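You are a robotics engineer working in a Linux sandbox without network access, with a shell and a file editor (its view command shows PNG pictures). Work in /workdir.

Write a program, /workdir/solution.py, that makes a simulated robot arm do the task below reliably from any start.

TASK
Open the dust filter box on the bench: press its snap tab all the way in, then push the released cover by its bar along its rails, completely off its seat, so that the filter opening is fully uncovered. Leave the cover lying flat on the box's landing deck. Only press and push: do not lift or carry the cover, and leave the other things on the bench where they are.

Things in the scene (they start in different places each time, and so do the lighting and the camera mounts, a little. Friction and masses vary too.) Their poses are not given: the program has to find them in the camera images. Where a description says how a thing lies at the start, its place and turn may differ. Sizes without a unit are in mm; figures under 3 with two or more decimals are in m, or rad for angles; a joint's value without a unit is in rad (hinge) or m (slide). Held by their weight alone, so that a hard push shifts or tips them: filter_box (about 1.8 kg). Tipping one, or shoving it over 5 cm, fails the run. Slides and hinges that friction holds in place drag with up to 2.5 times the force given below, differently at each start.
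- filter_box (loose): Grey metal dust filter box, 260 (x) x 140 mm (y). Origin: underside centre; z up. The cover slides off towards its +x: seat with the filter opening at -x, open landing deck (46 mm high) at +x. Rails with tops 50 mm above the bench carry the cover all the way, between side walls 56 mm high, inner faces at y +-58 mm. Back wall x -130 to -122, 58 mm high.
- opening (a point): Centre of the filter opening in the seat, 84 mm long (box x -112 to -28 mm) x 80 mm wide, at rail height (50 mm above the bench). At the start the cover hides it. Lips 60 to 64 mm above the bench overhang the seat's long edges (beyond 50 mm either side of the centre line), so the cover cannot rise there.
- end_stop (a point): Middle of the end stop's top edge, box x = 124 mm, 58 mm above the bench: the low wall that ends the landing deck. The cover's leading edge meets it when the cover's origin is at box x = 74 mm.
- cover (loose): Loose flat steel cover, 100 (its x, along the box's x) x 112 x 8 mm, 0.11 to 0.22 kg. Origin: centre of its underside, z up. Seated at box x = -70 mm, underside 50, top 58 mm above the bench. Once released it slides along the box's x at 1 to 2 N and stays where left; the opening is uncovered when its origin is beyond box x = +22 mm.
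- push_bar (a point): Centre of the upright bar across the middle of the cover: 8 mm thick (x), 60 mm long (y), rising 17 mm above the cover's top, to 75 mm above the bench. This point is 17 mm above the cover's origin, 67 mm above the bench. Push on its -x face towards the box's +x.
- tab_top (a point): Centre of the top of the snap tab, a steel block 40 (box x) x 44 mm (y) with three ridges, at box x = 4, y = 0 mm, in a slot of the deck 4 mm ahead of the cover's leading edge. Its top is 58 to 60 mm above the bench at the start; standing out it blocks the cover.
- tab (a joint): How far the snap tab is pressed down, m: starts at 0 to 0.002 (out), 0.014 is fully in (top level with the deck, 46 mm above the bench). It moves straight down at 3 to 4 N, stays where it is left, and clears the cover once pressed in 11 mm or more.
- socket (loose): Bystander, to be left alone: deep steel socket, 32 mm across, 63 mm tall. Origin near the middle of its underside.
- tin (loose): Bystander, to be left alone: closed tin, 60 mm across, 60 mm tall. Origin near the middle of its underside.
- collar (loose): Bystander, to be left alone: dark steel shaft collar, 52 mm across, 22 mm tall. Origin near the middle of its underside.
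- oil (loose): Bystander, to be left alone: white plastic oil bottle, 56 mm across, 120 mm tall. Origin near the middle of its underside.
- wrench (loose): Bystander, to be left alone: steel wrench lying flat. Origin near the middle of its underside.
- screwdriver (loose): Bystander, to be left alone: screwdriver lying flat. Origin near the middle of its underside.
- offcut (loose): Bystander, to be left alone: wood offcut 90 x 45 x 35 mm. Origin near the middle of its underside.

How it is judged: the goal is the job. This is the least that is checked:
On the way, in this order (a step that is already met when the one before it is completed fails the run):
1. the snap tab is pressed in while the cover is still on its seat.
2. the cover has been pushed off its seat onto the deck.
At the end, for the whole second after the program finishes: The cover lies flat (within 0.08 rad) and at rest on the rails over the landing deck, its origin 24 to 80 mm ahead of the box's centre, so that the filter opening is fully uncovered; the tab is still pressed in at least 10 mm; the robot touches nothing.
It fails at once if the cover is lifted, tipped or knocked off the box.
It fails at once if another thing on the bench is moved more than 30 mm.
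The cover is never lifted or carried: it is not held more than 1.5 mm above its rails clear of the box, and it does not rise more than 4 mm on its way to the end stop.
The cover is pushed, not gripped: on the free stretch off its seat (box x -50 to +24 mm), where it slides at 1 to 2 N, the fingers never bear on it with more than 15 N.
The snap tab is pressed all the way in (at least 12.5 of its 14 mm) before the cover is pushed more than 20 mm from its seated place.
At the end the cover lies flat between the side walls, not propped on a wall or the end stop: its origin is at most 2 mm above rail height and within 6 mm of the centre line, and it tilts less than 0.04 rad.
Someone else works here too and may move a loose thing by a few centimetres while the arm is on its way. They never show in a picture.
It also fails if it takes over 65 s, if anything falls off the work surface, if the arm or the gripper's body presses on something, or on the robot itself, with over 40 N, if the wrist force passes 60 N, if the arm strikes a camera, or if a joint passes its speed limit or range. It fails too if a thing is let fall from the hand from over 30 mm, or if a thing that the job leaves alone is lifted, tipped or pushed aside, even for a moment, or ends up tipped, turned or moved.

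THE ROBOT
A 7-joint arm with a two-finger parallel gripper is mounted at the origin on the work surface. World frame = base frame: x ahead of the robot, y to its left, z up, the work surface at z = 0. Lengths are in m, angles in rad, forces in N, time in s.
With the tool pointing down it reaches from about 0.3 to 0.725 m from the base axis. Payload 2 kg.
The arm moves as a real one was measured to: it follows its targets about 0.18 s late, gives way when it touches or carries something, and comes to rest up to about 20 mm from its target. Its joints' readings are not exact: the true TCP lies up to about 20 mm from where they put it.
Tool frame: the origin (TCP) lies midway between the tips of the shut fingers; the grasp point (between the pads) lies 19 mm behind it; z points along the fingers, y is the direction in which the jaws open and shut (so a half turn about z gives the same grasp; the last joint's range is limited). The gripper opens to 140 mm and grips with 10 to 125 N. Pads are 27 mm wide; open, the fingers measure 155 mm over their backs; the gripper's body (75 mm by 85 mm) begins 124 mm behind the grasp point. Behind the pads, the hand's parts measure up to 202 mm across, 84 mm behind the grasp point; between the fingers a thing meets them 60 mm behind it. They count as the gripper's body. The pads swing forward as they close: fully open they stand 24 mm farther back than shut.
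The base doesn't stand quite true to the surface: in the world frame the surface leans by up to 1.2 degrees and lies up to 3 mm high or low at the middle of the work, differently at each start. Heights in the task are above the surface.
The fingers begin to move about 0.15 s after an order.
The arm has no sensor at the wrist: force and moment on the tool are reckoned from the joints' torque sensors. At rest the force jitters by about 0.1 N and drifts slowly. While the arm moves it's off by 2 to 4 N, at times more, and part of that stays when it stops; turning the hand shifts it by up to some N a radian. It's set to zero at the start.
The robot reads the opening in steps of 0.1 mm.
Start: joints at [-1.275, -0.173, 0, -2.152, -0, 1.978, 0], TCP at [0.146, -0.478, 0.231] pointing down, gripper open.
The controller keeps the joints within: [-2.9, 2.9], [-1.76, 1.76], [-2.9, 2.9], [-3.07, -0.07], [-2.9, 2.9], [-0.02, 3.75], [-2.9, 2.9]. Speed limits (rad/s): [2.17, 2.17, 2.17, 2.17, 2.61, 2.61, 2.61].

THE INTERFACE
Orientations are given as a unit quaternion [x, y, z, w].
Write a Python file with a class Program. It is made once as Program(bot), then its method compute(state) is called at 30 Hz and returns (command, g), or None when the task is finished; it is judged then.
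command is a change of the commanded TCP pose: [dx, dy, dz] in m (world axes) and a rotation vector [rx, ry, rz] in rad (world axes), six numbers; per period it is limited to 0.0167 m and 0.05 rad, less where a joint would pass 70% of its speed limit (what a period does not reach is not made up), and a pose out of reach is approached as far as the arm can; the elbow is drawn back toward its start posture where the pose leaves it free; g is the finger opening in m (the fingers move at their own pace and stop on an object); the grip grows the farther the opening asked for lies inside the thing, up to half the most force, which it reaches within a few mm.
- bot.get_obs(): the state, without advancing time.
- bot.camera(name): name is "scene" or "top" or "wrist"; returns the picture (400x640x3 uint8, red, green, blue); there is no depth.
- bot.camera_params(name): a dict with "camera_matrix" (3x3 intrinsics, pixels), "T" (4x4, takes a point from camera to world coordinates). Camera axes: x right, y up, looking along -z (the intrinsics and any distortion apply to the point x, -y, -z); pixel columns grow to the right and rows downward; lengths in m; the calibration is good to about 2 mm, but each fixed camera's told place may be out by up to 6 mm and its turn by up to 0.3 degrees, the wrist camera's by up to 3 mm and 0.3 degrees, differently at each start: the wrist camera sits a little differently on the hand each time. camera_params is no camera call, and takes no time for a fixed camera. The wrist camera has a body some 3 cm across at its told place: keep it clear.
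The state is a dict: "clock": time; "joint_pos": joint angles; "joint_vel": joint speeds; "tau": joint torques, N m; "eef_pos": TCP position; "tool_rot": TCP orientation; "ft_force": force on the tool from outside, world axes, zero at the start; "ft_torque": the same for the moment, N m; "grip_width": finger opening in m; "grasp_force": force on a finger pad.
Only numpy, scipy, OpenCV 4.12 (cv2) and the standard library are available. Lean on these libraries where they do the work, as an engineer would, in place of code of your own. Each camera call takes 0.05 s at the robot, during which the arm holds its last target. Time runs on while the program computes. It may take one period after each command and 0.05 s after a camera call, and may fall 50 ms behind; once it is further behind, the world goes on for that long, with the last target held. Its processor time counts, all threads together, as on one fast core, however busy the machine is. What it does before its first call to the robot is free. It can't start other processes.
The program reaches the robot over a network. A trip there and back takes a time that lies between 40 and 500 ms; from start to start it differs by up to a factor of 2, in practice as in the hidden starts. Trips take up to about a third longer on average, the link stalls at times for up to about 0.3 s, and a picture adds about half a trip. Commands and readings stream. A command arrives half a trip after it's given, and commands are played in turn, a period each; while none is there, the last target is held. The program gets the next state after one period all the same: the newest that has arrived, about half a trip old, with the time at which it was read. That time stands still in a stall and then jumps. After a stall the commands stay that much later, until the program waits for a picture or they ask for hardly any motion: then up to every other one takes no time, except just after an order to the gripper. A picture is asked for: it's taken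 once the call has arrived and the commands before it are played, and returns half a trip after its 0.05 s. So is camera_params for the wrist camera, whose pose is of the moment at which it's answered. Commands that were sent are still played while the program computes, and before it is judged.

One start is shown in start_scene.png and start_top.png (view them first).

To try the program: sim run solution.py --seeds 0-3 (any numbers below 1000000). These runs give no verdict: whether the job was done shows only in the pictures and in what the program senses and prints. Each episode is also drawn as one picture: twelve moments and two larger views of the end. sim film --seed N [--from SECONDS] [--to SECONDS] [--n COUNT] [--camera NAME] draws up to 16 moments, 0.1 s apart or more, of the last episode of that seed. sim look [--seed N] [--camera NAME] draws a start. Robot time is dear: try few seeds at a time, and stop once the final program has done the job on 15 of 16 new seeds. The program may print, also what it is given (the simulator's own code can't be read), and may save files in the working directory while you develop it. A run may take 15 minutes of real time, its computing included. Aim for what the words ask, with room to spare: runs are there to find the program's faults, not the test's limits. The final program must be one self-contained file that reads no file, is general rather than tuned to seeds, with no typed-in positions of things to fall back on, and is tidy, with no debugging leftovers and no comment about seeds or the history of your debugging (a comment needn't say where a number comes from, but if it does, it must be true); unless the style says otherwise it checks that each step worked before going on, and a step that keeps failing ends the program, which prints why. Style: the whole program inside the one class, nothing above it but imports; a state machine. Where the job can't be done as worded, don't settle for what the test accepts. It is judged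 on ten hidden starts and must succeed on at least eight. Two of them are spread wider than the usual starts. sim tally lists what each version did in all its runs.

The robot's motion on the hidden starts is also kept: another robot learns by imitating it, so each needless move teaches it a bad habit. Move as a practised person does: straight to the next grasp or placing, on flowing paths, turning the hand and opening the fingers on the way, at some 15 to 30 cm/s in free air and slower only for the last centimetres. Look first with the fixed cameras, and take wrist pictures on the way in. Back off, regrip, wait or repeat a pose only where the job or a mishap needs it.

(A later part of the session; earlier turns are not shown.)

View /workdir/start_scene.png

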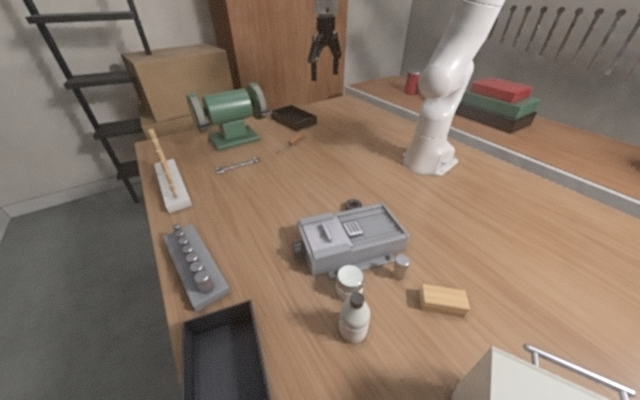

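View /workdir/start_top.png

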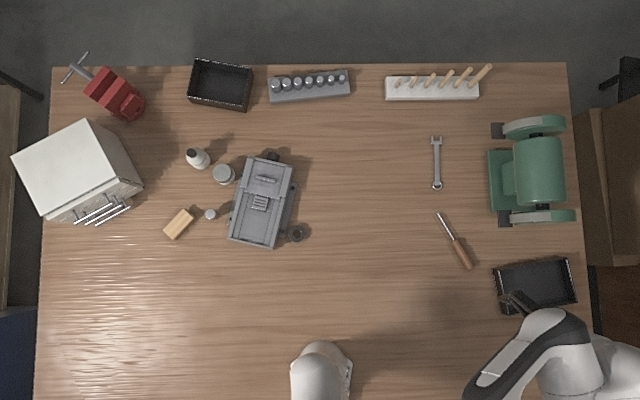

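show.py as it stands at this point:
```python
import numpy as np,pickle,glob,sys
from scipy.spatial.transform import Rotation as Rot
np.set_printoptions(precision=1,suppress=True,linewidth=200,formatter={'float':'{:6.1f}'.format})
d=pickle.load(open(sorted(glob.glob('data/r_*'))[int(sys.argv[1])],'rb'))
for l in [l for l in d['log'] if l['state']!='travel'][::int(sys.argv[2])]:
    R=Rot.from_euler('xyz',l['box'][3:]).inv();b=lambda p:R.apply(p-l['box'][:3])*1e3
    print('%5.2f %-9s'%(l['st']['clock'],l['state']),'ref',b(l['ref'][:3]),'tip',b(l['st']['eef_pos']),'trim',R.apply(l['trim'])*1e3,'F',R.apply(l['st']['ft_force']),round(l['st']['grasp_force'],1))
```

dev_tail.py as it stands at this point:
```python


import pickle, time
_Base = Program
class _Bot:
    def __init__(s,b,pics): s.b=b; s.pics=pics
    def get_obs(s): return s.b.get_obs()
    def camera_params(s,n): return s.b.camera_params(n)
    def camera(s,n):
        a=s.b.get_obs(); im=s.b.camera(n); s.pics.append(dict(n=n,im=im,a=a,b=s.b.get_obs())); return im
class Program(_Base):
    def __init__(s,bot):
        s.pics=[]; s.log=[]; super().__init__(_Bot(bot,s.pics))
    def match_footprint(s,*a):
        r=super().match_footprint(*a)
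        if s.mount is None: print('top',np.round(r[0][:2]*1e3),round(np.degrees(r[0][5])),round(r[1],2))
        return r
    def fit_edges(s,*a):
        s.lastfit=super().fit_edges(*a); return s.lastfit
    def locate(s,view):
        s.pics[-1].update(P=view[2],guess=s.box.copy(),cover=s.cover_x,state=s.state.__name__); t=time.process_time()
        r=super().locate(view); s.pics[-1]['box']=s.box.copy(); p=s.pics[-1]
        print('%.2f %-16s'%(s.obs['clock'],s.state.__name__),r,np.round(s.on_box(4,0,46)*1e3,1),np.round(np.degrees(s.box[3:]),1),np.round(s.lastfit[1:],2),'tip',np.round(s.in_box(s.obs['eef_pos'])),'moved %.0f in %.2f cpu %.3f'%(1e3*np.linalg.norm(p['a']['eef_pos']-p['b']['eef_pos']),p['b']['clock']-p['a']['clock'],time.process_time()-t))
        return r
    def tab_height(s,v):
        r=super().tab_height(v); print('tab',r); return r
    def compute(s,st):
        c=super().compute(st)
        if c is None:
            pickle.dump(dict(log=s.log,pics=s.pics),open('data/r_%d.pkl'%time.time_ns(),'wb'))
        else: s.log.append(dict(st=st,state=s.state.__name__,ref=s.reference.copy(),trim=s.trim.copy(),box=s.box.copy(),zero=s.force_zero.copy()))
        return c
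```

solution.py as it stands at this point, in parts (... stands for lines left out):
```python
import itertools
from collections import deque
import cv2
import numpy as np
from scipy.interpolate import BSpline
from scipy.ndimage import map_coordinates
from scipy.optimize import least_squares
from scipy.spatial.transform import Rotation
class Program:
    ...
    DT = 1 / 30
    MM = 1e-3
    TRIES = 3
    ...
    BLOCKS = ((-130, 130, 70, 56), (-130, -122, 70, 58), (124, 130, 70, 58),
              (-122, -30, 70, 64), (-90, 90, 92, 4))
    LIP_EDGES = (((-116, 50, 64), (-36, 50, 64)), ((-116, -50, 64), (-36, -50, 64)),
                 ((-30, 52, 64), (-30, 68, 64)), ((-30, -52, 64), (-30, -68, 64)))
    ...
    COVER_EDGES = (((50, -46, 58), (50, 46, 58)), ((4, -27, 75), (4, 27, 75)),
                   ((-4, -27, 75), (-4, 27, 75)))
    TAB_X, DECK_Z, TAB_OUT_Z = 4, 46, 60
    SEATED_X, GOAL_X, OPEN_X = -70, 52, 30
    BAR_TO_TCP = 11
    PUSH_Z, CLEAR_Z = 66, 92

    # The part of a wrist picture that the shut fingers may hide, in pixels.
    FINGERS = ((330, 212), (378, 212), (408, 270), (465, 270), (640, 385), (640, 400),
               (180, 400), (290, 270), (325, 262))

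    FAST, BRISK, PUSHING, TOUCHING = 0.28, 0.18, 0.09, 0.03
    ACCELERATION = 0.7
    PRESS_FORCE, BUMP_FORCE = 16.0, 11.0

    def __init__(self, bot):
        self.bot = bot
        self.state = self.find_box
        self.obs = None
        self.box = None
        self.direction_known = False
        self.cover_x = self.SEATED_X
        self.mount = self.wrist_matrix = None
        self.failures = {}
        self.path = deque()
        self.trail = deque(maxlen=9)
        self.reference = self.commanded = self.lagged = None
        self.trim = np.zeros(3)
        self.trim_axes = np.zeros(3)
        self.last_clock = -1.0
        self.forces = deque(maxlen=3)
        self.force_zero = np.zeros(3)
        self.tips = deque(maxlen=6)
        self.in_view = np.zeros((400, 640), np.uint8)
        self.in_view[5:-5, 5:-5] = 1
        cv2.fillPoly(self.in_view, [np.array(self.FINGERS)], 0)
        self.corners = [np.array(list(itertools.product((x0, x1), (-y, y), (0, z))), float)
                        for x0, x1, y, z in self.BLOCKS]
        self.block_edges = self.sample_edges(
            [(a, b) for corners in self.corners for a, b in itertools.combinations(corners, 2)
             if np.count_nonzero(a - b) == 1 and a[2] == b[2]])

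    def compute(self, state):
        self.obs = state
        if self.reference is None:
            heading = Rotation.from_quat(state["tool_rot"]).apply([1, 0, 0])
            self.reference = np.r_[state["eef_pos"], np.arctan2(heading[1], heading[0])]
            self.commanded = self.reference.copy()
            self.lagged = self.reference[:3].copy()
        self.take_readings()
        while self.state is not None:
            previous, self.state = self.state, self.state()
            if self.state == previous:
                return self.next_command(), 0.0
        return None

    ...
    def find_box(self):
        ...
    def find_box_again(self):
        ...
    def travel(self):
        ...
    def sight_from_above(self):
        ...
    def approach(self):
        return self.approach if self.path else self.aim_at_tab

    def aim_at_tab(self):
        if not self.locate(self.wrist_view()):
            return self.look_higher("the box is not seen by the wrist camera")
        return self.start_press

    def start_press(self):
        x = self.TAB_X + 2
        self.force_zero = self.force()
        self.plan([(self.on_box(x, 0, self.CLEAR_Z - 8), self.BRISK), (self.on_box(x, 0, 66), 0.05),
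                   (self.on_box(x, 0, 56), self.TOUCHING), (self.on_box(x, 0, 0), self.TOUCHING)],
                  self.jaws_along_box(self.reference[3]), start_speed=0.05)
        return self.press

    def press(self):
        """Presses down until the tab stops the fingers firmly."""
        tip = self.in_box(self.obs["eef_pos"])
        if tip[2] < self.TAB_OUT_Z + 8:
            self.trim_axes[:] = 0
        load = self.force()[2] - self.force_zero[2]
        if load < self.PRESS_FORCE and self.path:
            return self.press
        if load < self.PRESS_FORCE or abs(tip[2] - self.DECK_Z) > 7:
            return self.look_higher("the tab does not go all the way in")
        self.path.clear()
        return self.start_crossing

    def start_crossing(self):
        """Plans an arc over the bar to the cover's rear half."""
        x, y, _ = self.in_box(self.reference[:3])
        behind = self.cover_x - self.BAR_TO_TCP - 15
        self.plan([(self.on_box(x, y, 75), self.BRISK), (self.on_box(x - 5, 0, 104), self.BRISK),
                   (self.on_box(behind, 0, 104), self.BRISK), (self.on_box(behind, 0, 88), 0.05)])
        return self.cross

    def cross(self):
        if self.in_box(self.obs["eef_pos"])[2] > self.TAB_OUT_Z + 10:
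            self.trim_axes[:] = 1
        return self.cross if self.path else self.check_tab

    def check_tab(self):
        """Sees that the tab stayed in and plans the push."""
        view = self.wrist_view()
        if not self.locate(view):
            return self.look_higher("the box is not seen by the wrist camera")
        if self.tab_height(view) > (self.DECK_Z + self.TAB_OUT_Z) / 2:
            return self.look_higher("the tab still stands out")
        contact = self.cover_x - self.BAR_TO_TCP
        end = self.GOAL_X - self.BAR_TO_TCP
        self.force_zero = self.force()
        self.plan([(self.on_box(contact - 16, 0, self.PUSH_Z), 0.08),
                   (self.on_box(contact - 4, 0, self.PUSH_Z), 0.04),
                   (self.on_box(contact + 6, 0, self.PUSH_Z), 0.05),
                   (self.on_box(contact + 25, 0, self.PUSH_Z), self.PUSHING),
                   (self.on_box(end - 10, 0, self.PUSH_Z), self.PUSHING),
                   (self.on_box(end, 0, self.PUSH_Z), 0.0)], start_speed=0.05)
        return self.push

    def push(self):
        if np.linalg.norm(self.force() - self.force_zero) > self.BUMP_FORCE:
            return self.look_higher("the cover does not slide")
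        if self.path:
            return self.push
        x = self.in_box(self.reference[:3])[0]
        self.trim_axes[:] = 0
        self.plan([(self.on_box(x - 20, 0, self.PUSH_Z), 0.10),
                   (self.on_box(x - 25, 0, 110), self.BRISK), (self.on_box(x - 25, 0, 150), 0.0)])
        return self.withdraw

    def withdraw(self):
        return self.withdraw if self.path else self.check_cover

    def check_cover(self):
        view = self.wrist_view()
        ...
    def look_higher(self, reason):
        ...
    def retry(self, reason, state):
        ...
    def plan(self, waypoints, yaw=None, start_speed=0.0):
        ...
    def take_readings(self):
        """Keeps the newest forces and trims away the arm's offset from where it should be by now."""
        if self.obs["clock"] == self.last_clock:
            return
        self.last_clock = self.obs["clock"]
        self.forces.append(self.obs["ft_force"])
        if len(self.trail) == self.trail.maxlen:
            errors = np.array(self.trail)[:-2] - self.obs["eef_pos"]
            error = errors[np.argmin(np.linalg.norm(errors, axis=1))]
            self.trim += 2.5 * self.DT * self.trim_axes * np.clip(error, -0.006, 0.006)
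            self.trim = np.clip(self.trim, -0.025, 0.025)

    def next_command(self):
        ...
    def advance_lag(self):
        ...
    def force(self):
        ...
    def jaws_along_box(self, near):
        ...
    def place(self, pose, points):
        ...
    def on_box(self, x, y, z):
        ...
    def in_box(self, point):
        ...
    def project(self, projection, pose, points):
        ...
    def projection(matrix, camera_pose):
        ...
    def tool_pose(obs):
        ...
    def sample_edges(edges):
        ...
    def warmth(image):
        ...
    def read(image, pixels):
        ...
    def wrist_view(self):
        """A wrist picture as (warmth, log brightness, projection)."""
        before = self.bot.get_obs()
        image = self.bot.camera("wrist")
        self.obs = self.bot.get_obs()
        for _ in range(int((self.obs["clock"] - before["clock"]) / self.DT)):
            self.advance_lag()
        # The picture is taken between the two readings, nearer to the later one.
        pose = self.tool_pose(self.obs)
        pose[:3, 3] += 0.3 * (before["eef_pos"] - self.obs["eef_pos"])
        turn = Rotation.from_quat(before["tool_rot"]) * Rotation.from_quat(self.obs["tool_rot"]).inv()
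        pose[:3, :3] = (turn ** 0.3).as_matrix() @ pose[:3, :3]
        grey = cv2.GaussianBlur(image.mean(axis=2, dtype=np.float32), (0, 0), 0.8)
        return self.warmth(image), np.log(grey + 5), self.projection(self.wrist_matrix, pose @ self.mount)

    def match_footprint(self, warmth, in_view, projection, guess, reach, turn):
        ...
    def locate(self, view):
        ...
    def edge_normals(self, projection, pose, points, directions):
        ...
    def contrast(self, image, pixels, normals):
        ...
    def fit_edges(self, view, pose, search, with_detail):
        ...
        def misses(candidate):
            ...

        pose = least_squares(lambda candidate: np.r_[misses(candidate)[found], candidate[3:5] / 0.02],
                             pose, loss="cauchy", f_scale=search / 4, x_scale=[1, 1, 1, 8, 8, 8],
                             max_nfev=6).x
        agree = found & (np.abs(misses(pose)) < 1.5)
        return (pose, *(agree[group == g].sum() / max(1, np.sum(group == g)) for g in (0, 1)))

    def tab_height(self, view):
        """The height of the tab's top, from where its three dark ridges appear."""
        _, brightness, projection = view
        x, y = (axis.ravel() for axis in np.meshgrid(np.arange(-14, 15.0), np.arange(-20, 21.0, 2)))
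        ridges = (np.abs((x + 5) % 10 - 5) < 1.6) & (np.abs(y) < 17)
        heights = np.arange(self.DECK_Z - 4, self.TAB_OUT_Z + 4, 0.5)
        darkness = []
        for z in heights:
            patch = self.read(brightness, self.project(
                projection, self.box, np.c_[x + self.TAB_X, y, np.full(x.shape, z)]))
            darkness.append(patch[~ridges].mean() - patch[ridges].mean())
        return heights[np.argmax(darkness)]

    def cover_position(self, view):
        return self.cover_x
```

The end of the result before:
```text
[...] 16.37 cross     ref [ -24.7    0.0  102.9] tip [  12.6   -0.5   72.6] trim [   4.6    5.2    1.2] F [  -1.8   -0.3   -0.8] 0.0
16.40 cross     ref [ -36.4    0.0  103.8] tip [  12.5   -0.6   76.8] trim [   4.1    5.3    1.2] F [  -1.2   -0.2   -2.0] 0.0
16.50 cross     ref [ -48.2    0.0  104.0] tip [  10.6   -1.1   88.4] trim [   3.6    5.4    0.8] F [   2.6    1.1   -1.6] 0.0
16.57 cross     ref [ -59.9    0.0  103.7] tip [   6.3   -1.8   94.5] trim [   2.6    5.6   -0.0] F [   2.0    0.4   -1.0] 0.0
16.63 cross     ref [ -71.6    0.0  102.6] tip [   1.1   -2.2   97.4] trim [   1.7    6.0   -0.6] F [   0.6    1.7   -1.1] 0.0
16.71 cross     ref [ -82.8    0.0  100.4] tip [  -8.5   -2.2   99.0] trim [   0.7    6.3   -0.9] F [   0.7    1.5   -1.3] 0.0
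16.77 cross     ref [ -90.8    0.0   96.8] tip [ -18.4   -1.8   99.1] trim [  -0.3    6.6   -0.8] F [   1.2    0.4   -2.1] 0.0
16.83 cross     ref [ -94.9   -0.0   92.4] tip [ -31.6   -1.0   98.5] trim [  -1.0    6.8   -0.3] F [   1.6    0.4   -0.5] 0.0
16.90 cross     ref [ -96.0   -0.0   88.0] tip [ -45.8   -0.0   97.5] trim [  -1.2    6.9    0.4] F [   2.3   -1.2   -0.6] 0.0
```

```bash
cd /workdir; cat > ov.py <<'E'
import numpy as np,pickle,glob,sys,cv2
from solution import Program
pr=Program(None);rows=[]
for i in sys.argv[1:]:
    d=pickle.load(open(sorted(glob.glob('data/r_*'))[int(i)],'rb'));o=[]
    for p in [p for p in d['pics'] if 'P' in p][:4]:
        im=p['im'][...,::-1].copy()
        E=np.r_[pr.LIP_EDGES,np.add(pr.COVER_EDGES,(p['cover'],0,0)),[((130,-70,58),(130,70,58)),((-130,-70,58),(-130,70,58))]]
        for u in pr.project(p['P'],p['box'],pr.sample_edges(E)[0]): cv2.circle(im,tuple(np.round(u).astype(int)),0,(0,0,255),-1)
        o.append(im)
    while len(o)<4:o.append(im*0)
    rows.append(np.hstack(o) if len(sys.argv)>2 else np.vstack([np.hstack(o[:2]),np.hstack(o[2:])]))
cv2.imwrite('m.png',np.vstack(rows))
E
python ov.py -1
```

View /workdir/m.png

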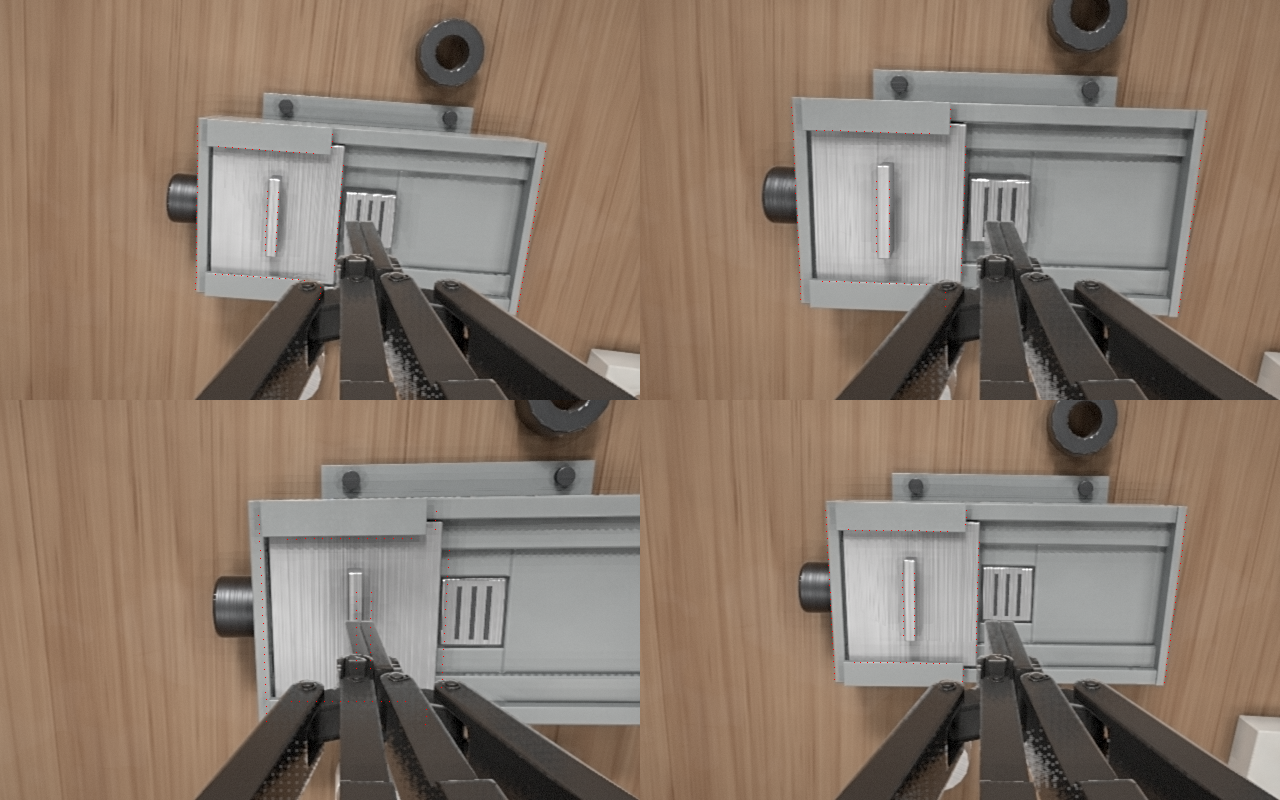

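```bash
cd /workdir; python - <<'E'
s=open('solution.py').read()
a=s.index("    def start_press(self):");b=s.index("        x = self.in_box(self.reference[:3])[0]\n")
s=s[:a]+'''    def start_press(self):
        x = self.TAB_X + 2
        self.force_zero = self.force()
        self.touch_height = None
        self.presses += 1
        self.plan([(self.on_box(x, 0, self.CLEAR_Z - 12), 0.10), (self.on_box(x, 0, 66), 0.06),
                   (self.on_box(x, 0, 56), self.TOUCHING), (self.on_box(x, 0, -20), self.TOUCHING)],
                  self.jaws_along_box(self.reference[3]), start_speed=0.08)
        return self.press

    def press(self):
        """Presses down until the fingers stand still under a force well above the tab's drag."""
        height = self.in_box(self.obs["eef_pos"])[2]
        if height < self.TAB_OUT_Z + 8:
            self.trim_axes[:] = 0
        if self.touch_height is None and self.obs["grasp_force"] > 0.5:
            self.touch_height = height
        load = self.force()[2] - self.force_zero[2]
        at_deck = abs(height - self.DECK_Z) < 10
        stroke = 0 if self.touch_height is None else self.touch_height - height
        seated = load > self.PRESS_FORCE and np.ptp(self.heights) < 0.0005 and at_deck
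        if seated and (stroke > 8 or self.presses > 1):
            self.box[2] += (height - self.DECK_Z) * self.MM
            return self.start_crossing
        if load > 1.6 * self.PRESS_FORCE or not self.path:
            return self.look_higher("the tab does not go all the way in")
        return self.press

    def start_crossing(self):
        """Plans an arc over the bar and down behind it."""
        x, y, _ = self.in_box(self.reference[:3])
        behind = self.cover_x - self.BAR_TO_TCP - 18
        self.plan([(self.on_box(x, y, 75), self.BRISK), (self.on_box(x - 10, 0, 100), self.BRISK),
                   (self.on_box(behind + 8, 0, 100), self.BRISK), (self.on_box(behind, 0, 88), 0.06)],
                  start_speed=self.BRISK)
        return self.cross

    def cross(self):
        x, _, z = self.in_box(self.obs["eef_pos"])
        if z > self.TAB_OUT_Z + 25:
            self.trim_axes[:] = 1
        if self.path or x > self.cover_x + 5:
            return self.cross
        return self.start_push

    def start_push(self):
        contact = self.cover_x - self.BAR_TO_TCP
        end = self.GOAL_X - self.BAR_TO_TCP
        self.force_zero = self.force()
        self.plan([(self.on_box(contact - 19, 0, self.PUSH_Z), 0.08),
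                   (self.on_box(contact - 4, 0, self.PUSH_Z), 0.05),
                   (self.on_box(contact + 6, 0, self.PUSH_Z), 0.06),
                   (self.on_box(contact + 25, 0, self.PUSH_Z), self.PUSHING),
                   (self.on_box(end - 10, 0, self.PUSH_Z), self.PUSHING),
                   (self.on_box(end, 0, self.PUSH_Z), 0.0)], start_speed=0.05)
        return self.push

    def push(self):
        if np.linalg.norm(self.force() - self.force_zero) > self.BUMP_FORCE:
            return self.look_higher("the cover does not slide")
        if self.path:
            return self.push
'''+s[b:]
s=s.replace("self.tips = deque(maxlen=6)","self.heights = deque(maxlen=4)\n        self.touch_height = None\n        self.presses = 0")
s=s.replace('''        self.forces.append(self.obs["ft_force"])\n''','''        self.forces.append(self.obs["ft_force"])\n        self.heights.append(self.obs["eef_pos"][2])\n''')
s=s.replace('''        for _ in range(int((self.obs["clock"] - before["clock"]) / self.DT)):
            self.advance_lag()
        # The picture is taken between the two readings, nearer to the later one.
''','''        span = max(self.obs["clock"] - before["clock"], 0.05)
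        for _ in range(int(span / self.DT)):
            self.advance_lag()
        # From one reading to the other: two half trips, the picture, its 0.05 s, a half trip.
        back = (0.05 + (span - 0.05) / 3) / span
''').replace("+= 0.3 * (before","+= back * (before").replace("turn ** 0.3","turn ** back")
a=s.index("    def tab_height");b=s.index("    def cover_position")
s=s[:a]+s[b:]
s=s.replace("0.28, 0.18, 0.09, 0.03","0.28, 0.18, 0.10, 0.035")
open('solution.py','w').write(s)
t=open('dev_tail.py').read()
a=t.index("    def tab_height");b=t.index("    def compute")
t=t[:a]+'''    def start_crossing(s):
        z=s.in_box(s.obs['eef_pos']); l=s.log[-1]
        print('%.2f pressed'%s.obs['clock'],np.round(z,1),'dz %.1f'%((s.box[2]-l['box'][2])*1e3),'touch',s.touch_height and round(s.touch_height-(s.box[2]-l['box'][2])*1e3-46,1))
        return super().start_crossing()
'''+t[b:]
t=t.replace("        if c is None:\n","""        if c is None:
            R=[(Rotation.from_euler('xyz',l['box'][3:]).inv().apply(l['st']['eef_pos']-l['box'][:3])*1e3,l) for l in s.log if l['state'] in('cross','push','withdraw')]
            over=[p[2] for p,l in R if -81<p[0]<-59 and l['st']['grasp_force']==0 and l['ref'][2]>0 and p[2]>74 and l['state']!='withdraw']
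            i=int(np.argmin([p[0] for p,l in R])) if R else 0
            over=[p[2] for p,l in R[:i] if -81<p[0]<-59]
            j=int(np.argmax([p[0] for p,l in R[i:]]))+i if R else 0
            ps=np.array([np.r_[p,np.linalg.norm(l['st']['ft_force']-l['zero']),l['st']['grasp_force']] for p,l in R[i:j+1] if p[0]>-82])
            if len(ps) and over: print('over bar z>=%.0f, back x %.0f, push z %.0f..%.0f y %.0f..%.0f end x %.0f Fmax %.1f pad %.1f'%(min(over),R[i][0][0],ps[:,2].min(),ps[:,2].max(),ps[:,1].min(),ps[:,1].max(),ps[:,0].max(),ps[:,3].max(),ps[:,4].max()))
""")
open('dev_tail.py','w').write(t)
E
cat solution.py dev_tail.py > dev.py; sim run dev.py --seeds 1,116 ; python show.py -1 3;python show.py -2 3; python ov.py -1 -2
```

View /workdir/m.png

```text
seed 1: ran (11.69 s)
  peaks (forces smoothed over 0.04 s; joint_speed as a share of its limit): {'wrist_N': 21.24, 'joint_speed': 0.34}
  printed:
    top [490. 240.] -10 0.82
    3.84 sight_from_above True [499.6 221.9  54.4] [ 2.0e-01 -1.0e-01  1.7e+02] [0.97 0.82] tip [ 24.  -5. 154.] moved 47 in 0.23 cpu 0.040
    4.50 aim_at_tab       True [499.2 230.1  51.6] [ 2.0e-01 -1.0e-01  1.7e+02] [0.96 0.79] tip [  4.  11. 110.] moved 27 in 0.22 cpu 0.032
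    6.03 pressed [ 5.2 -2.5 46. ] dz -0.6 touch 13.3
    10.32 check_cover      True [499.2 229.5  48.3] [  0.2   1.7 170. ] [0.86 0.66] tip [  9.   2. 149.] moved 36 in 0.23 cpu 0.028
    Done: the tab is in and the cover lies at box x = 52 mm.
    over bar z>=103, back x -102, push z 58..70 y -7..3 end x 40 Fmax 4.1 pad 0.9
seed 116: ran (12.36 s, 0.13 s of it while the program computed)
  peaks (forces smoothed over 0.04 s; joint_speed as a share of its limit): {'wrist_N': 26.38, 'joint_speed': 0.41}
  printed:
    top [620. 115.] -10 0.8
    3.63 sight_from_above True [628.3  98.7  56.7] [ -0.2   1.9 170. ] [0.95 0.79] tip [ 22.  -9. 151.] moved 46 in 0.22 cpu 0.044
    4.30 aim_at_tab       True [630.8 104.6  51.7] [-1.0e-01  1.4e+00  1.7e+02] [0.96 0.92] tip [  8.  10. 111.] moved 25 in 0.21 cpu 0.028
    6.16 pressed [ 4.6 -0.9 46. ] dz 3.6 touch 13.3
    10.94 check_cover      True [629.6 104.3  45.6] [  0.    1.4 170.1] [0.96 0.52] tip [ 19.   5. 161.] moved 61 in 0.41 cpu 0.040
    Done: the tab is in and the cover lies at box x = 52 mm.
    over bar z>=104, back x -110, push z 58..74 y -9..4 end x 45 Fmax 5.7 pad 0.8
seed 1 drawn, picture: /workdir/pics/film_8_1.png
seed 116 drawn, picture: /workdir/pics/film_8_116.png
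2 run
 3.42 approach  ref [   7.7  -13.0  137.2] tip [  37.3   18.9  184.4] trim [   0.0    0.0    0.0] F [   0.0    1.7    0.9] 0.0
 3.78 approach  ref [   6.8   -6.3  125.7] tip [  20.3  -12.3  133.6] trim [  -1.6    0.1    1.3] F [  -2.8    0.8   -0.3] 0.0
 3.88 approach  ref [   6.2   -1.4  109.2] tip [  19.3  -11.7  131.6] trim [  -3.2    0.4    2.5] F [  -2.0    0.5    0.7] 0.0
 3.99 approach  ref [   6.0   -0.1   96.7] tip [  16.9   -9.3  131.7] trim [  -4.8    0.8    2.6] F [  -0.6   -0.1    0.9] 0.0
 4.09 press     ref [   7.4    5.2   94.2] tip [  15.0    1.6  133.8] trim [  -6.2    0.4    2.5] F [  -0.2   -0.0    1.5] 0.0
 4.40 press     ref [   6.6    2.2   85.0] tip [   7.9    9.9  101.0] trim [  -6.2   -0.7    2.3] F [  -1.0    2.7   -1.1] 0.0
 4.49 press     ref [   6.1    0.2   76.0] tip [   8.3    8.8   96.5] trim [  -6.4   -1.6    2.5] F [  -1.5    1.8    0.7] 0.0
 4.59 press     ref [   6.0    0.0   68.4] tip [   7.8    7.3   94.3] trim [  -6.5   -2.3    2.7] F [  -1.9    1.6    2.0] 0.0
 4.69 press     ref [   6.0    0.0   62.6] tip [   6.7    4.9   90.5] trim [  -6.5   -2.7    2.7] F [  -1.2    1.4    2.4] 0.0
 4.79 press     ref [   6.0    0.0   57.9] tip [   6.0    1.8   83.8] trim [  -6.4   -2.8    2.4] F [  -1.9    1.9    1.8] 0.0
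 4.90 press     ref [   6.0    0.0   53.7] tip [   5.5   -0.4   74.9] trim [  -6.2   -2.6    2.3] F [  -1.9    2.6    1.9] 0.0
 5.00 press     ref [   6.0    0.0   49.6] tip [   4.9   -1.0   67.2] trim [  -6.0   -2.2    2.3] F [  -1.7    2.4    2.0] 0.0
 5.09 press     ref [   6.0    0.0   45.7] tip [   4.4   -0.6   61.8] trim [  -6.0   -2.2    2.3] F [   0.5   -0.5    3.0] 1.8
 5.19 press     ref [   6.0    0.0   41.8] tip [   4.5   -0.7   59.1] trim [  -6.0   -2.2    2.3] F [   0.3   -0.1    3.8] 1.6
 5.30 press     ref [   6.0   -0.0   38.0] tip [   4.5   -0.7   57.3] trim [  -6.0   -2.2    2.3] F [   0.4    0.7    3.9] 1.7
 5.40 press     ref [   6.0   -0.0   34.2] tip [   4.5   -0.8   55.0] trim [  -6.0   -2.2    2.3] F [   0.5    1.2    5.2] 1.7
 5.48 press     ref [   6.0    0.0   30.6] tip [   4.6   -0.8   52.4] trim [  -6.0   -2.2    2.3] F [   0.5    1.2    5.1] 1.7
 5.48 press     ref [   6.0    0.0   26.9] tip [   4.6   -0.8   52.4] trim [  -6.0   -2.2    2.3] F [   0.5    1.2    5.1] 1.7
 5.48 press     ref [   6.0   -0.0   23.3] tip [   4.6   -0.8   52.4] trim [  -6.0   -2.2    2.3] F [   0.5    1.2    5.1] 1.7
 5.80 press     ref [   6.0    0.0   19.7] tip [   4.5   -0.9   49.8] trim [  -6.0   -2.2    2.3] F [   2.4    2.5   13.2] 6.1
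 5.90 press     ref [   6.0   -0.0   16.1] tip [   4.5   -0.9   49.7] trim [  -6.0   -2.2    2.3] F [   2.4    2.5   14.1] 6.5
 6.00 press     ref [   6.0   -0.0   12.6] tip [   4.6   -0.9   49.7] trim [  -6.0   -2.2    2.3] F [   3.1    2.7   16.0] 7.5
 6.10 press     ref [   6.0   -0.0    9.0] tip [   4.5   -0.9   49.6] trim [  -6.0   -2.2    2.3] F [   3.5    2.9   17.7] 8.5
 6.20 cross     ref [   6.1    0.0   16.0] tip [   4.6   -0.9   46.0] trim [  -6.0   -2.2    2.3] F [   3.9    3.0   19.6] 9.5
 6.30 cross     ref [   5.8    0.0   33.6] tip [   4.6   -0.9   45.9] trim [  -6.0   -2.2    2.3] F [   4.3    2.9   21.6] 10.4
 6.40 cross     ref [   5.3    0.0   51.2] tip [   4.6   -0.9   45.9] trim [  -6.0   -2.2    2.3] F [   4.8    3.1   23.6] 11.4
 6.49 cross     ref [   4.2    0.0   68.8] tip [   4.6   -0.9   45.9] trim [  -6.0   -2.2    2.3] F [   5.5    3.2   25.2] 12.3
 6.60 cross     ref [   2.3    0.0   83.2] tip [   4.6   -0.9   46.0] trim [  -6.0   -2.2    2.3] F [   4.8    3.2   22.0] 10.8
 6.69 cross     ref [  -1.5    0.0   91.2] tip [   4.5   -1.0   46.3] trim [  -6.0   -2.2    2.3] F [   3.0    2.7   14.4] 6.9
 6.80 cross     ref [ -12.8    0.0   96.7] tip [   4.5   -1.1   46.7] trim [  -6.0   -2.2    2.3] F [   1.5    2.3    4.8] 2.2
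 6.90 cross     ref [ -30.0    0.0   99.4] tip [   3.3   -0.4   47.9] trim [  -6.0   -2.2    2.3] F [  -0.7    1.6   -0.7] 0.0
 6.99 cross     ref [ -47.6    0.0  100.0] tip [  -1.2    0.0   53.4] trim [  -6.0   -2.2    2.3] F [   0.5    0.9   -0.4] 0.0
 7.10 cross     ref [ -65.2    0.0   99.4] tip [  -6.5    0.3   66.1] trim [  -6.0   -2.2    2.3] F [  -0.7    1.6   -0.1] 0.0
 7.20 cross     ref [ -82.6   -0.0   96.9] tip [ -10.5    0.7   79.6] trim [  -6.0   -2.2    2.3] F [   0.6    1.3    0.3] 0.0
 7.30 cross     ref [ -95.2   -0.0   91.8] tip [ -16.9    1.6   91.3] trim [  -6.5   -2.3    2.8] F [   0.0    1.7    0.4] 0.0
 7.40 cross     ref [ -99.0   -0.0   88.0] tip [ -26.7    3.5  101.1] trim [  -8.0   -2.5    2.8] F [   0.1    1.4   -0.6] 0.0
 7.50 cross     ref [ -99.0   -0.0   88.0] tip [ -40.4    5.3  106.9] trim [  -9.4   -3.0    1.4] F [   0.6    1.6    1.5] 0.0
 7.59 cross     ref [ -99.0   -0.0   88.0] tip [ -55.0    6.5  108.2] trim [ -10.7   -3.7   -0.1] F [   0.7    2.4    2.1] 0.0
 7.70 push      ref [ -99.1    0.0   83.4] tip [ -73.1    7.3  105.3] trim [ -12.0   -4.9   -1.7] F [   0.2    1.2    3.6] 0.0
 7.80 push      ref [ -98.7   -0.0   75.5] tip [ -88.3    7.4   99.0] trim [ -13.2   -6.5   -3.2] F [  -1.4   -0.5    2.7] 0.0
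 7.90 push      ref [ -96.5   -0.0   68.4] tip [ -99.1    6.5   90.7] trim [ -13.4   -8.1   -4.3] F [  -1.9    2.1    1.0] 0.0
 8.00 push      ref [ -91.4   -0.0   66.0] tip [-104.9    4.9   84.0] trim [ -12.1   -9.4   -4.4] F [  -0.7    2.6   -0.8] 0.0
 8.10 push      ref [ -85.6   -0.0   66.0] tip [-107.9    2.8   80.6] trim [ -10.4  -10.3   -4.4] F [   0.1    1.8    0.7] 0.0
 8.20 push      ref [ -80.3   -0.0   66.0] tip [-109.7    0.6   78.1] trim [  -8.8  -10.9   -4.7] F [  -0.6    2.1    1.7] 0.0
 8.30 push      ref [ -74.5   -0.0   66.0] tip [-108.8   -0.9   73.1] trim [  -7.2  -11.1   -5.5] F [  -0.7    1.7    2.1] 0.0
 8.40 push      ref [ -67.7    0.0   66.0] tip [-105.8   -2.0   65.9] trim [  -5.7  -11.0   -5.4] F [  -0.4    1.5    0.3] 0.0
 8.50 push      ref [ -59.5    0.0   66.0] tip [-102.4   -3.8   60.4] trim [  -4.3  -10.7   -4.2] F [  -2.3    0.6    0.7] 0.0
 8.59 push      ref [ -50.4    0.0   66.0] tip [-100.8   -6.1   58.1] trim [  -2.9   -9.9   -2.7] F [  -3.5   -0.6    2.1] 0.1
 8.70 push      ref [ -40.9    0.0   66.0] tip [ -98.7   -8.5   58.1] trim [  -1.6   -8.7   -1.2] F [  -3.0   -0.2    1.7] 0.1
 8.80 push      ref [ -31.2    0.0   66.0] tip [ -95.3   -9.5   58.0] trim [  -0.4   -7.3    0.4] F [  -3.6    2.6    3.2] 1.6
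 8.90 push      ref [ -21.3    0.0   66.0] tip [ -89.9   -9.5   58.1] trim [   0.9   -6.0    1.9] F [  -3.4    2.7    3.2] 1.3
 9.00 push      ref [ -11.4    0.0   66.0] tip [ -81.8   -9.4   58.3] trim [   2.1   -4.8    3.4] F [  -1.9    1.9    2.5] 0.7
 9.10 push      ref [  -1.5    0.0   66.0] tip [ -71.6   -9.4   58.4] trim [   3.4   -3.5    5.0] F [  -1.8    2.7    2.4] 0.4
 9.20 push      ref [   8.4    0.0   66.0] tip [ -60.0   -9.4   58.6] trim [   4.6   -2.2    6.5] F [  -2.7    2.3   -2.2] 0.1
 9.29 push      ref [  18.4   -0.0   66.0] tip [ -48.6   -9.0   58.9] trim [   5.9   -0.9    8.0] F [  -1.7    1.4   -1.3] 0.0
 9.40 push      ref [  28.3    0.0   66.0] tip [ -35.9   -7.9   59.8] trim [   7.1    0.4    9.5] F [  -2.4    2.1   -1.2] 0.8
 9.50 push      ref [  37.5    0.0   66.0] tip [ -24.4   -6.4   61.2] trim [   8.5    1.4   10.8] F [  -1.4    1.7    0.3] 0.1
 9.60 push      ref [  41.0    0.0   66.0] tip [ -12.8   -4.8   62.9] trim [   9.8    2.1   11.6] F [  -2.5    0.9    0.5] 0.1
 9.70 withdraw  ref [  37.6   -0.0   66.2] tip [  -1.3   -3.3   64.7] trim [  10.3    2.3   11.8] F [  -1.0   -0.7    0.4] 0.1
 9.80 withdraw  ref [  28.9   -0.0   68.9] tip [  10.4   -1.9   66.5] trim [  10.3    2.3   11.8] F [  -1.5   -0.2   -0.8] 0.1
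 9.90 withdraw  ref [  21.6    0.0   76.8] tip [  22.0   -0.5   68.2] trim [  10.3    2.3   11.8] F [  -2.8   -1.4    1.1] 0.1
10.00 withdraw  ref [  18.4    0.0   89.1] tip [  33.3    0.9   69.7] trim [  10.3    2.3   11.8] F [  -0.5   -0.7    1.1] 0.1
10.10 withdraw  ref [  17.2   -0.0  104.0] tip [  42.0    2.4   71.5] trim [  10.3    2.3   11.8] F [  -0.1    0.1    1.3] 0.1
10.20 withdraw  ref [  16.4    0.0  120.4] tip [  45.2    4.0   73.7] trim [  10.3    2.3   11.8] F [   0.3   -0.6    1.2] 0.0
10.30 withdraw  ref [  16.1   -0.0  136.6] tip [  42.8    5.9   75.7] trim [  10.3    2.3   11.8] F [   0.4   -0.5   -0.3] 0.0
10.40 withdraw  ref [  16.0    0.0  146.6] tip [  36.9    7.3   79.7] trim [  10.3    2.3   11.8] F [   0.7    1.4   -1.9] 0.0
10.50 withdraw  ref [  16.0    0.0  150.0] tip [  29.3    7.1   87.2] trim [  10.3    2.3   11.8] F [   0.2    2.5   -0.3] 0.0
 3.61 approach  ref [  12.1  -14.1  139.5] tip [  25.6   30.0  184.5] trim [   0.0    0.0    0.0] F [  -0.1   -1.8   -0.2] 0.0
 3.94 approach  ref [   9.3   -7.8  129.0] tip [  24.0   -8.9  141.7] trim [  -1.4   -0.7    0.6] F [  -0.2   -1.4    0.7] 0.0
 4.05 approach  ref [   7.0   -2.3  113.4] tip [  23.3   -8.9  136.1] trim [  -2.8   -1.4    1.2] F [   1.6   -1.2   -0.3] 0.0
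 4.13 approach  ref [   6.1   -0.3   99.7] tip [  21.6   -7.7  135.2] trim [  -4.2   -1.9    1.4] F [   1.4   -1.1   -0.7] 0.0
 4.25 approach  ref [   6.0   -0.0   92.0] tip [  16.2   -4.2  133.3] trim [  -5.6   -3.0    1.2] F [   1.9   -1.1    0.5] 0.0
 4.58 press     ref [   5.1    3.8   86.2] tip [   3.8   11.3  101.6] trim [  -5.8   -4.2    1.0] F [  -0.4   -0.6   -1.1] 0.0
 4.67 press     ref [   5.9    0.6   77.4] tip [   4.6   10.0   95.5] trim [  -5.7   -5.0    1.1] F [   0.9   -0.4   -0.3] 0.0
 4.77 press     ref [   6.0    0.0   69.5] tip [   5.1    8.8   93.1] trim [  -5.9   -5.6    1.4] F [   1.1   -0.4    0.9] 0.0
 4.88 press     ref [   6.0    0.0   63.4] tip [   4.7    5.9   90.6] trim [  -5.9   -5.8    1.5] F [  -0.0    0.3    2.2] 0.0
 4.97 press     ref [   6.0    0.0   58.6] tip [   5.1    1.7   85.7] trim [  -5.9   -5.7    1.4] F [   0.2    0.6    1.0] 0.0
 5.08 press     ref [   6.0    0.0   54.3] tip [   5.8   -1.6   78.5] trim [  -5.9   -4.9    1.4] F [   0.9   -0.2    0.8] 0.0
 5.17 press     ref [   6.0    0.0   50.1] tip [   6.2   -3.0   71.3] trim [  -6.0   -4.0    1.4] F [   0.5   -2.1    2.4] 0.0
 5.28 press     ref [   6.0    0.0   46.1] tip [   6.0   -3.0   63.7] trim [  -6.1   -3.4    1.4] F [   0.1   -2.2    0.9] 0.0
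 5.37 press     ref [   6.0    0.0   42.2] tip [   5.5   -2.3   58.7] trim [  -6.1   -3.4    1.4] F [   1.2   -1.2    3.7] 1.5
 5.47 press     ref [   6.0    0.0   38.4] tip [   5.4   -2.3   56.0] trim [  -6.1   -3.4    1.4] F [   2.3   -0.6    5.9] 2.0
 5.58 press     ref [   6.0   -0.0   34.6] tip [   5.4   -2.3   54.6] trim [  -6.1   -3.4    1.4] F [   2.5   -0.9    6.2] 2.1
 5.67 press     ref [   6.0    0.0   30.9] tip [   5.5   -2.4   52.6] trim [  -6.1   -3.4    1.4] F [   3.5   -1.4    6.1] 2.1
 5.77 press     ref [   6.0    0.0   27.2] tip [   5.5   -2.4   50.0] trim [  -6.1   -3.4    1.4] F [   3.1   -0.6    6.5] 2.1
 5.86 press     ref [   6.0    0.0   23.6] tip [   5.6   -2.5   46.7] trim [  -6.1   -3.4    1.4] F [   3.2   -0.1    5.8] 2.2
 5.97 press     ref [   6.0    0.0   19.9] tip [   5.3   -2.6   45.4] trim [  -6.1   -3.4    1.4] F [   7.9    1.6   15.2] 6.9
 6.07 cross     ref [   5.9    0.0   31.3] tip [   5.3   -2.6   46.0] trim [  -6.1   -3.4    1.4] F [   8.0    1.1   18.3] 8.5
 6.17 cross     ref [   5.5    0.0   49.1] tip [   5.3   -2.5   46.0] trim [  -6.1   -3.4    1.4] F [   9.2    0.8   20.4] 9.6
 6.28 cross     ref [   4.5    0.0   66.9] tip [   5.3   -2.6   46.1] trim [  -6.1   -3.4    1.4] F [   8.9    0.7   17.6] 8.2
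 6.38 cross     ref [   2.5    0.0   82.1] tip [   5.2   -2.7   46.4] trim [  -6.1   -3.4    1.4] F [   7.3    0.3    7.9] 3.5
 6.46 cross     ref [  -1.0    0.0   90.6] tip [   4.9   -2.6   46.8] trim [  -6.1   -3.4    1.4] F [   3.3   -0.9   -0.0] 0.0
 6.57 cross     ref [ -11.8    0.0   96.4] tip [   0.3   -2.0   51.1] trim [  -6.1   -3.4    1.4] F [   0.6   -1.8   -1.8] 0.0
 6.67 cross     ref [ -29.0    0.0   99.3] tip [  -4.7   -1.8   61.5] trim [  -6.1   -3.4    1.4] F [   0.7   -1.5    0.2] 0.0
 6.77 cross     ref [ -46.8    0.0  100.0] tip [  -9.3   -1.5   74.8] trim [  -6.1   -3.4    1.4] F [   0.9    0.1    0.4] 0.0
 6.87 cross     ref [ -64.6    0.0   99.4] tip [ -15.9   -1.0   86.8] trim [  -6.1   -3.4    1.4] F [   1.1   -2.3   -0.1] 0.0
 6.97 cross     ref [ -82.2   -0.0   97.0] tip [ -27.5    0.5   97.1] trim [  -6.3   -3.3    1.9] F [   0.1   -2.0    1.0] 0.0
 7.07 cross     ref [ -95.1    0.0   91.8] tip [ -40.3    2.3  103.1] trim [  -6.2   -3.8    0.9] F [   0.7    1.5    0.7] 0.0
 7.17 cross     ref [ -99.0    0.0   88.0] tip [ -56.4    3.7  105.7] trim [  -6.2   -4.6   -0.6] F [   2.2   -0.5   -0.5] 0.0
 7.27 push      ref [ -99.1   -0.0   83.4] tip [ -73.3    4.1  104.5] trim [  -5.9   -5.6   -2.0] F [   1.6    0.6    0.7] 0.0
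 7.37 push      ref [ -98.7   -0.0   75.5] tip [ -89.0    3.4   99.2] trim [  -5.4   -6.5   -3.5] F [  -0.0    0.8    2.4] 0.0
 7.47 push      ref [ -96.5    0.0   68.4] tip [ -99.0    2.1   90.4] trim [  -4.5   -7.2   -4.5] F [   1.4    0.0   -0.3] 0.0
 7.57 push      ref [ -91.4   -0.0   66.0] tip [-101.6    0.7   81.1] trim [  -3.3   -7.5   -4.8] F [   0.7   -0.6    1.0] 0.0
 7.67 push      ref [ -85.6   -0.0   66.0] tip [ -99.2   -0.5   72.3] trim [  -2.4   -7.4   -4.6] F [  -1.3   -0.3    0.3] 0.0
 7.77 push      ref [ -80.3   -0.0   66.0] tip [ -95.3   -1.6   64.9] trim [  -1.8   -7.1   -3.8] F [  -0.9   -0.6    1.9] 0.0
 7.88 push      ref [ -74.5    0.0   66.0] tip [ -92.3   -3.6   60.2] trim [  -1.0   -6.4   -2.3] F [  -1.2   -0.5    0.3] 0.0
 7.97 push      ref [ -67.7    0.0   66.0] tip [ -89.5   -5.5   57.9] trim [  -0.5   -5.2   -0.9] F [  -2.2    3.4   12.5] 7.4
 8.07 push      ref [ -59.5    0.0   66.0] tip [ -87.4   -6.5   58.1] trim [  -0.1   -3.7    0.6] F [  -1.5   -0.2    3.4] 1.4
 8.18 push      ref [ -50.4    0.0   66.0] tip [ -83.7   -6.7   58.2] trim [   0.6   -2.0    2.1] F [  -2.2   -0.8    2.5] 0.4
 8.26 push      ref [ -40.9    0.0   66.0] tip [ -78.7   -6.3   58.3] trim [   1.4   -0.4    3.6] F [  -0.5   -1.0    0.4] 0.3
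 8.37 push      ref [ -31.2    0.0   66.0] tip [ -70.3   -5.2   58.6] trim [   2.0    1.0    5.1] F [  -0.0    0.7    1.0] 0.1
 8.47 push      ref [ -21.3    0.0   66.0] tip [ -60.5   -3.9   59.5] trim [   2.3    2.0    6.6] F [   0.1   -1.0    0.1] 0.1
 8.57 push      ref [ -11.4    0.0   66.0] tip [ -50.7   -2.6   61.1] trim [   2.3    2.8    8.0] F [  -0.2   -0.1   -0.5] 0.1
 8.68 push      ref [  -1.5    0.0   66.0] tip [ -40.3   -1.2   63.1] trim [   2.3    3.2    8.9] F [   0.2    0.1   -0.0] 0.1
 8.78 push      ref [   8.4    0.0   66.0] tip [ -29.7    0.1   65.1] trim [   2.5    3.3    9.3] F [  -0.2   -2.0   -0.6] 0.1
 8.88 push      ref [  18.4    0.0   66.0] tip [ -19.2    1.3   67.0] trim [   2.4    3.1    9.2] F [   0.7   -0.8    1.0] 0.1
 8.97 push      ref [  28.3    0.0   66.0] tip [  -9.7    2.1   68.3] trim [   2.5    2.6    8.8] F [   0.7   -0.8   -1.1] 0.1
 9.07 push      ref [  37.5    0.0   66.0] tip [   0.6    2.6   69.3] trim [   2.3    2.0    8.0] F [  -1.3   -0.4   -0.3] 0.1
 9.18 push      ref [  41.0    0.0   66.0] tip [  11.7    2.7   69.6] trim [   2.3    1.4    7.1] F [  -1.1    0.3    0.7] 0.1
 9.27 withdraw  ref [  37.6   -0.0   66.2] tip [  20.8    2.5   69.6] trim [   2.4    1.1    6.8] F [   0.1   -1.3   -0.5] 0.2
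 9.37 withdraw  ref [  28.9   -0.0   68.9] tip [  30.3    2.3   69.4] trim [   2.4    1.1    6.8] F [   0.3   -0.9    0.6] 0.1
 9.47 withdraw  ref [  21.6    0.0   76.8] tip [  38.1    2.2   69.3] trim [   2.4    1.1    6.8] F [  -0.1   -0.3   -0.1] 0.1
 9.57 withdraw  ref [  18.4   -0.0   89.1] tip [  40.2    2.7   69.5] trim [   2.4    1.1    6.8] F [   0.6   -0.8    0.1] 0.1
 9.68 withdraw  ref [  17.2   -0.0  104.0] tip [  37.4    5.0   70.2] trim [   2.4    1.1    6.8] F [   0.4   -1.3   -0.1] 0.0
 9.78 withdraw  ref [  16.4   -0.0  120.4] tip [  30.5    6.7   73.6] trim [   2.4    1.1    6.8] F [   3.3    0.3    0.3] 0.0
 9.88 withdraw  ref [  16.1   -0.0  136.6] tip [  21.7    5.6   80.8] trim [   2.4    1.1    6.8] F [   2.2    0.1   -2.1] 0.0
 9.97 withdraw  ref [  16.0   -0.0  146.6] tip [  16.7    4.9   91.9] trim [   2.4    1.1    6.8] F [   1.4    0.7   -2.8] 0.0
10.06 withdraw  ref [  16.0   -0.0  150.0] tip [  14.4    4.4  104.4] trim [   2.4    1.1    6.8] F [  -0.3   -0.9   -0.8] 0.0
```

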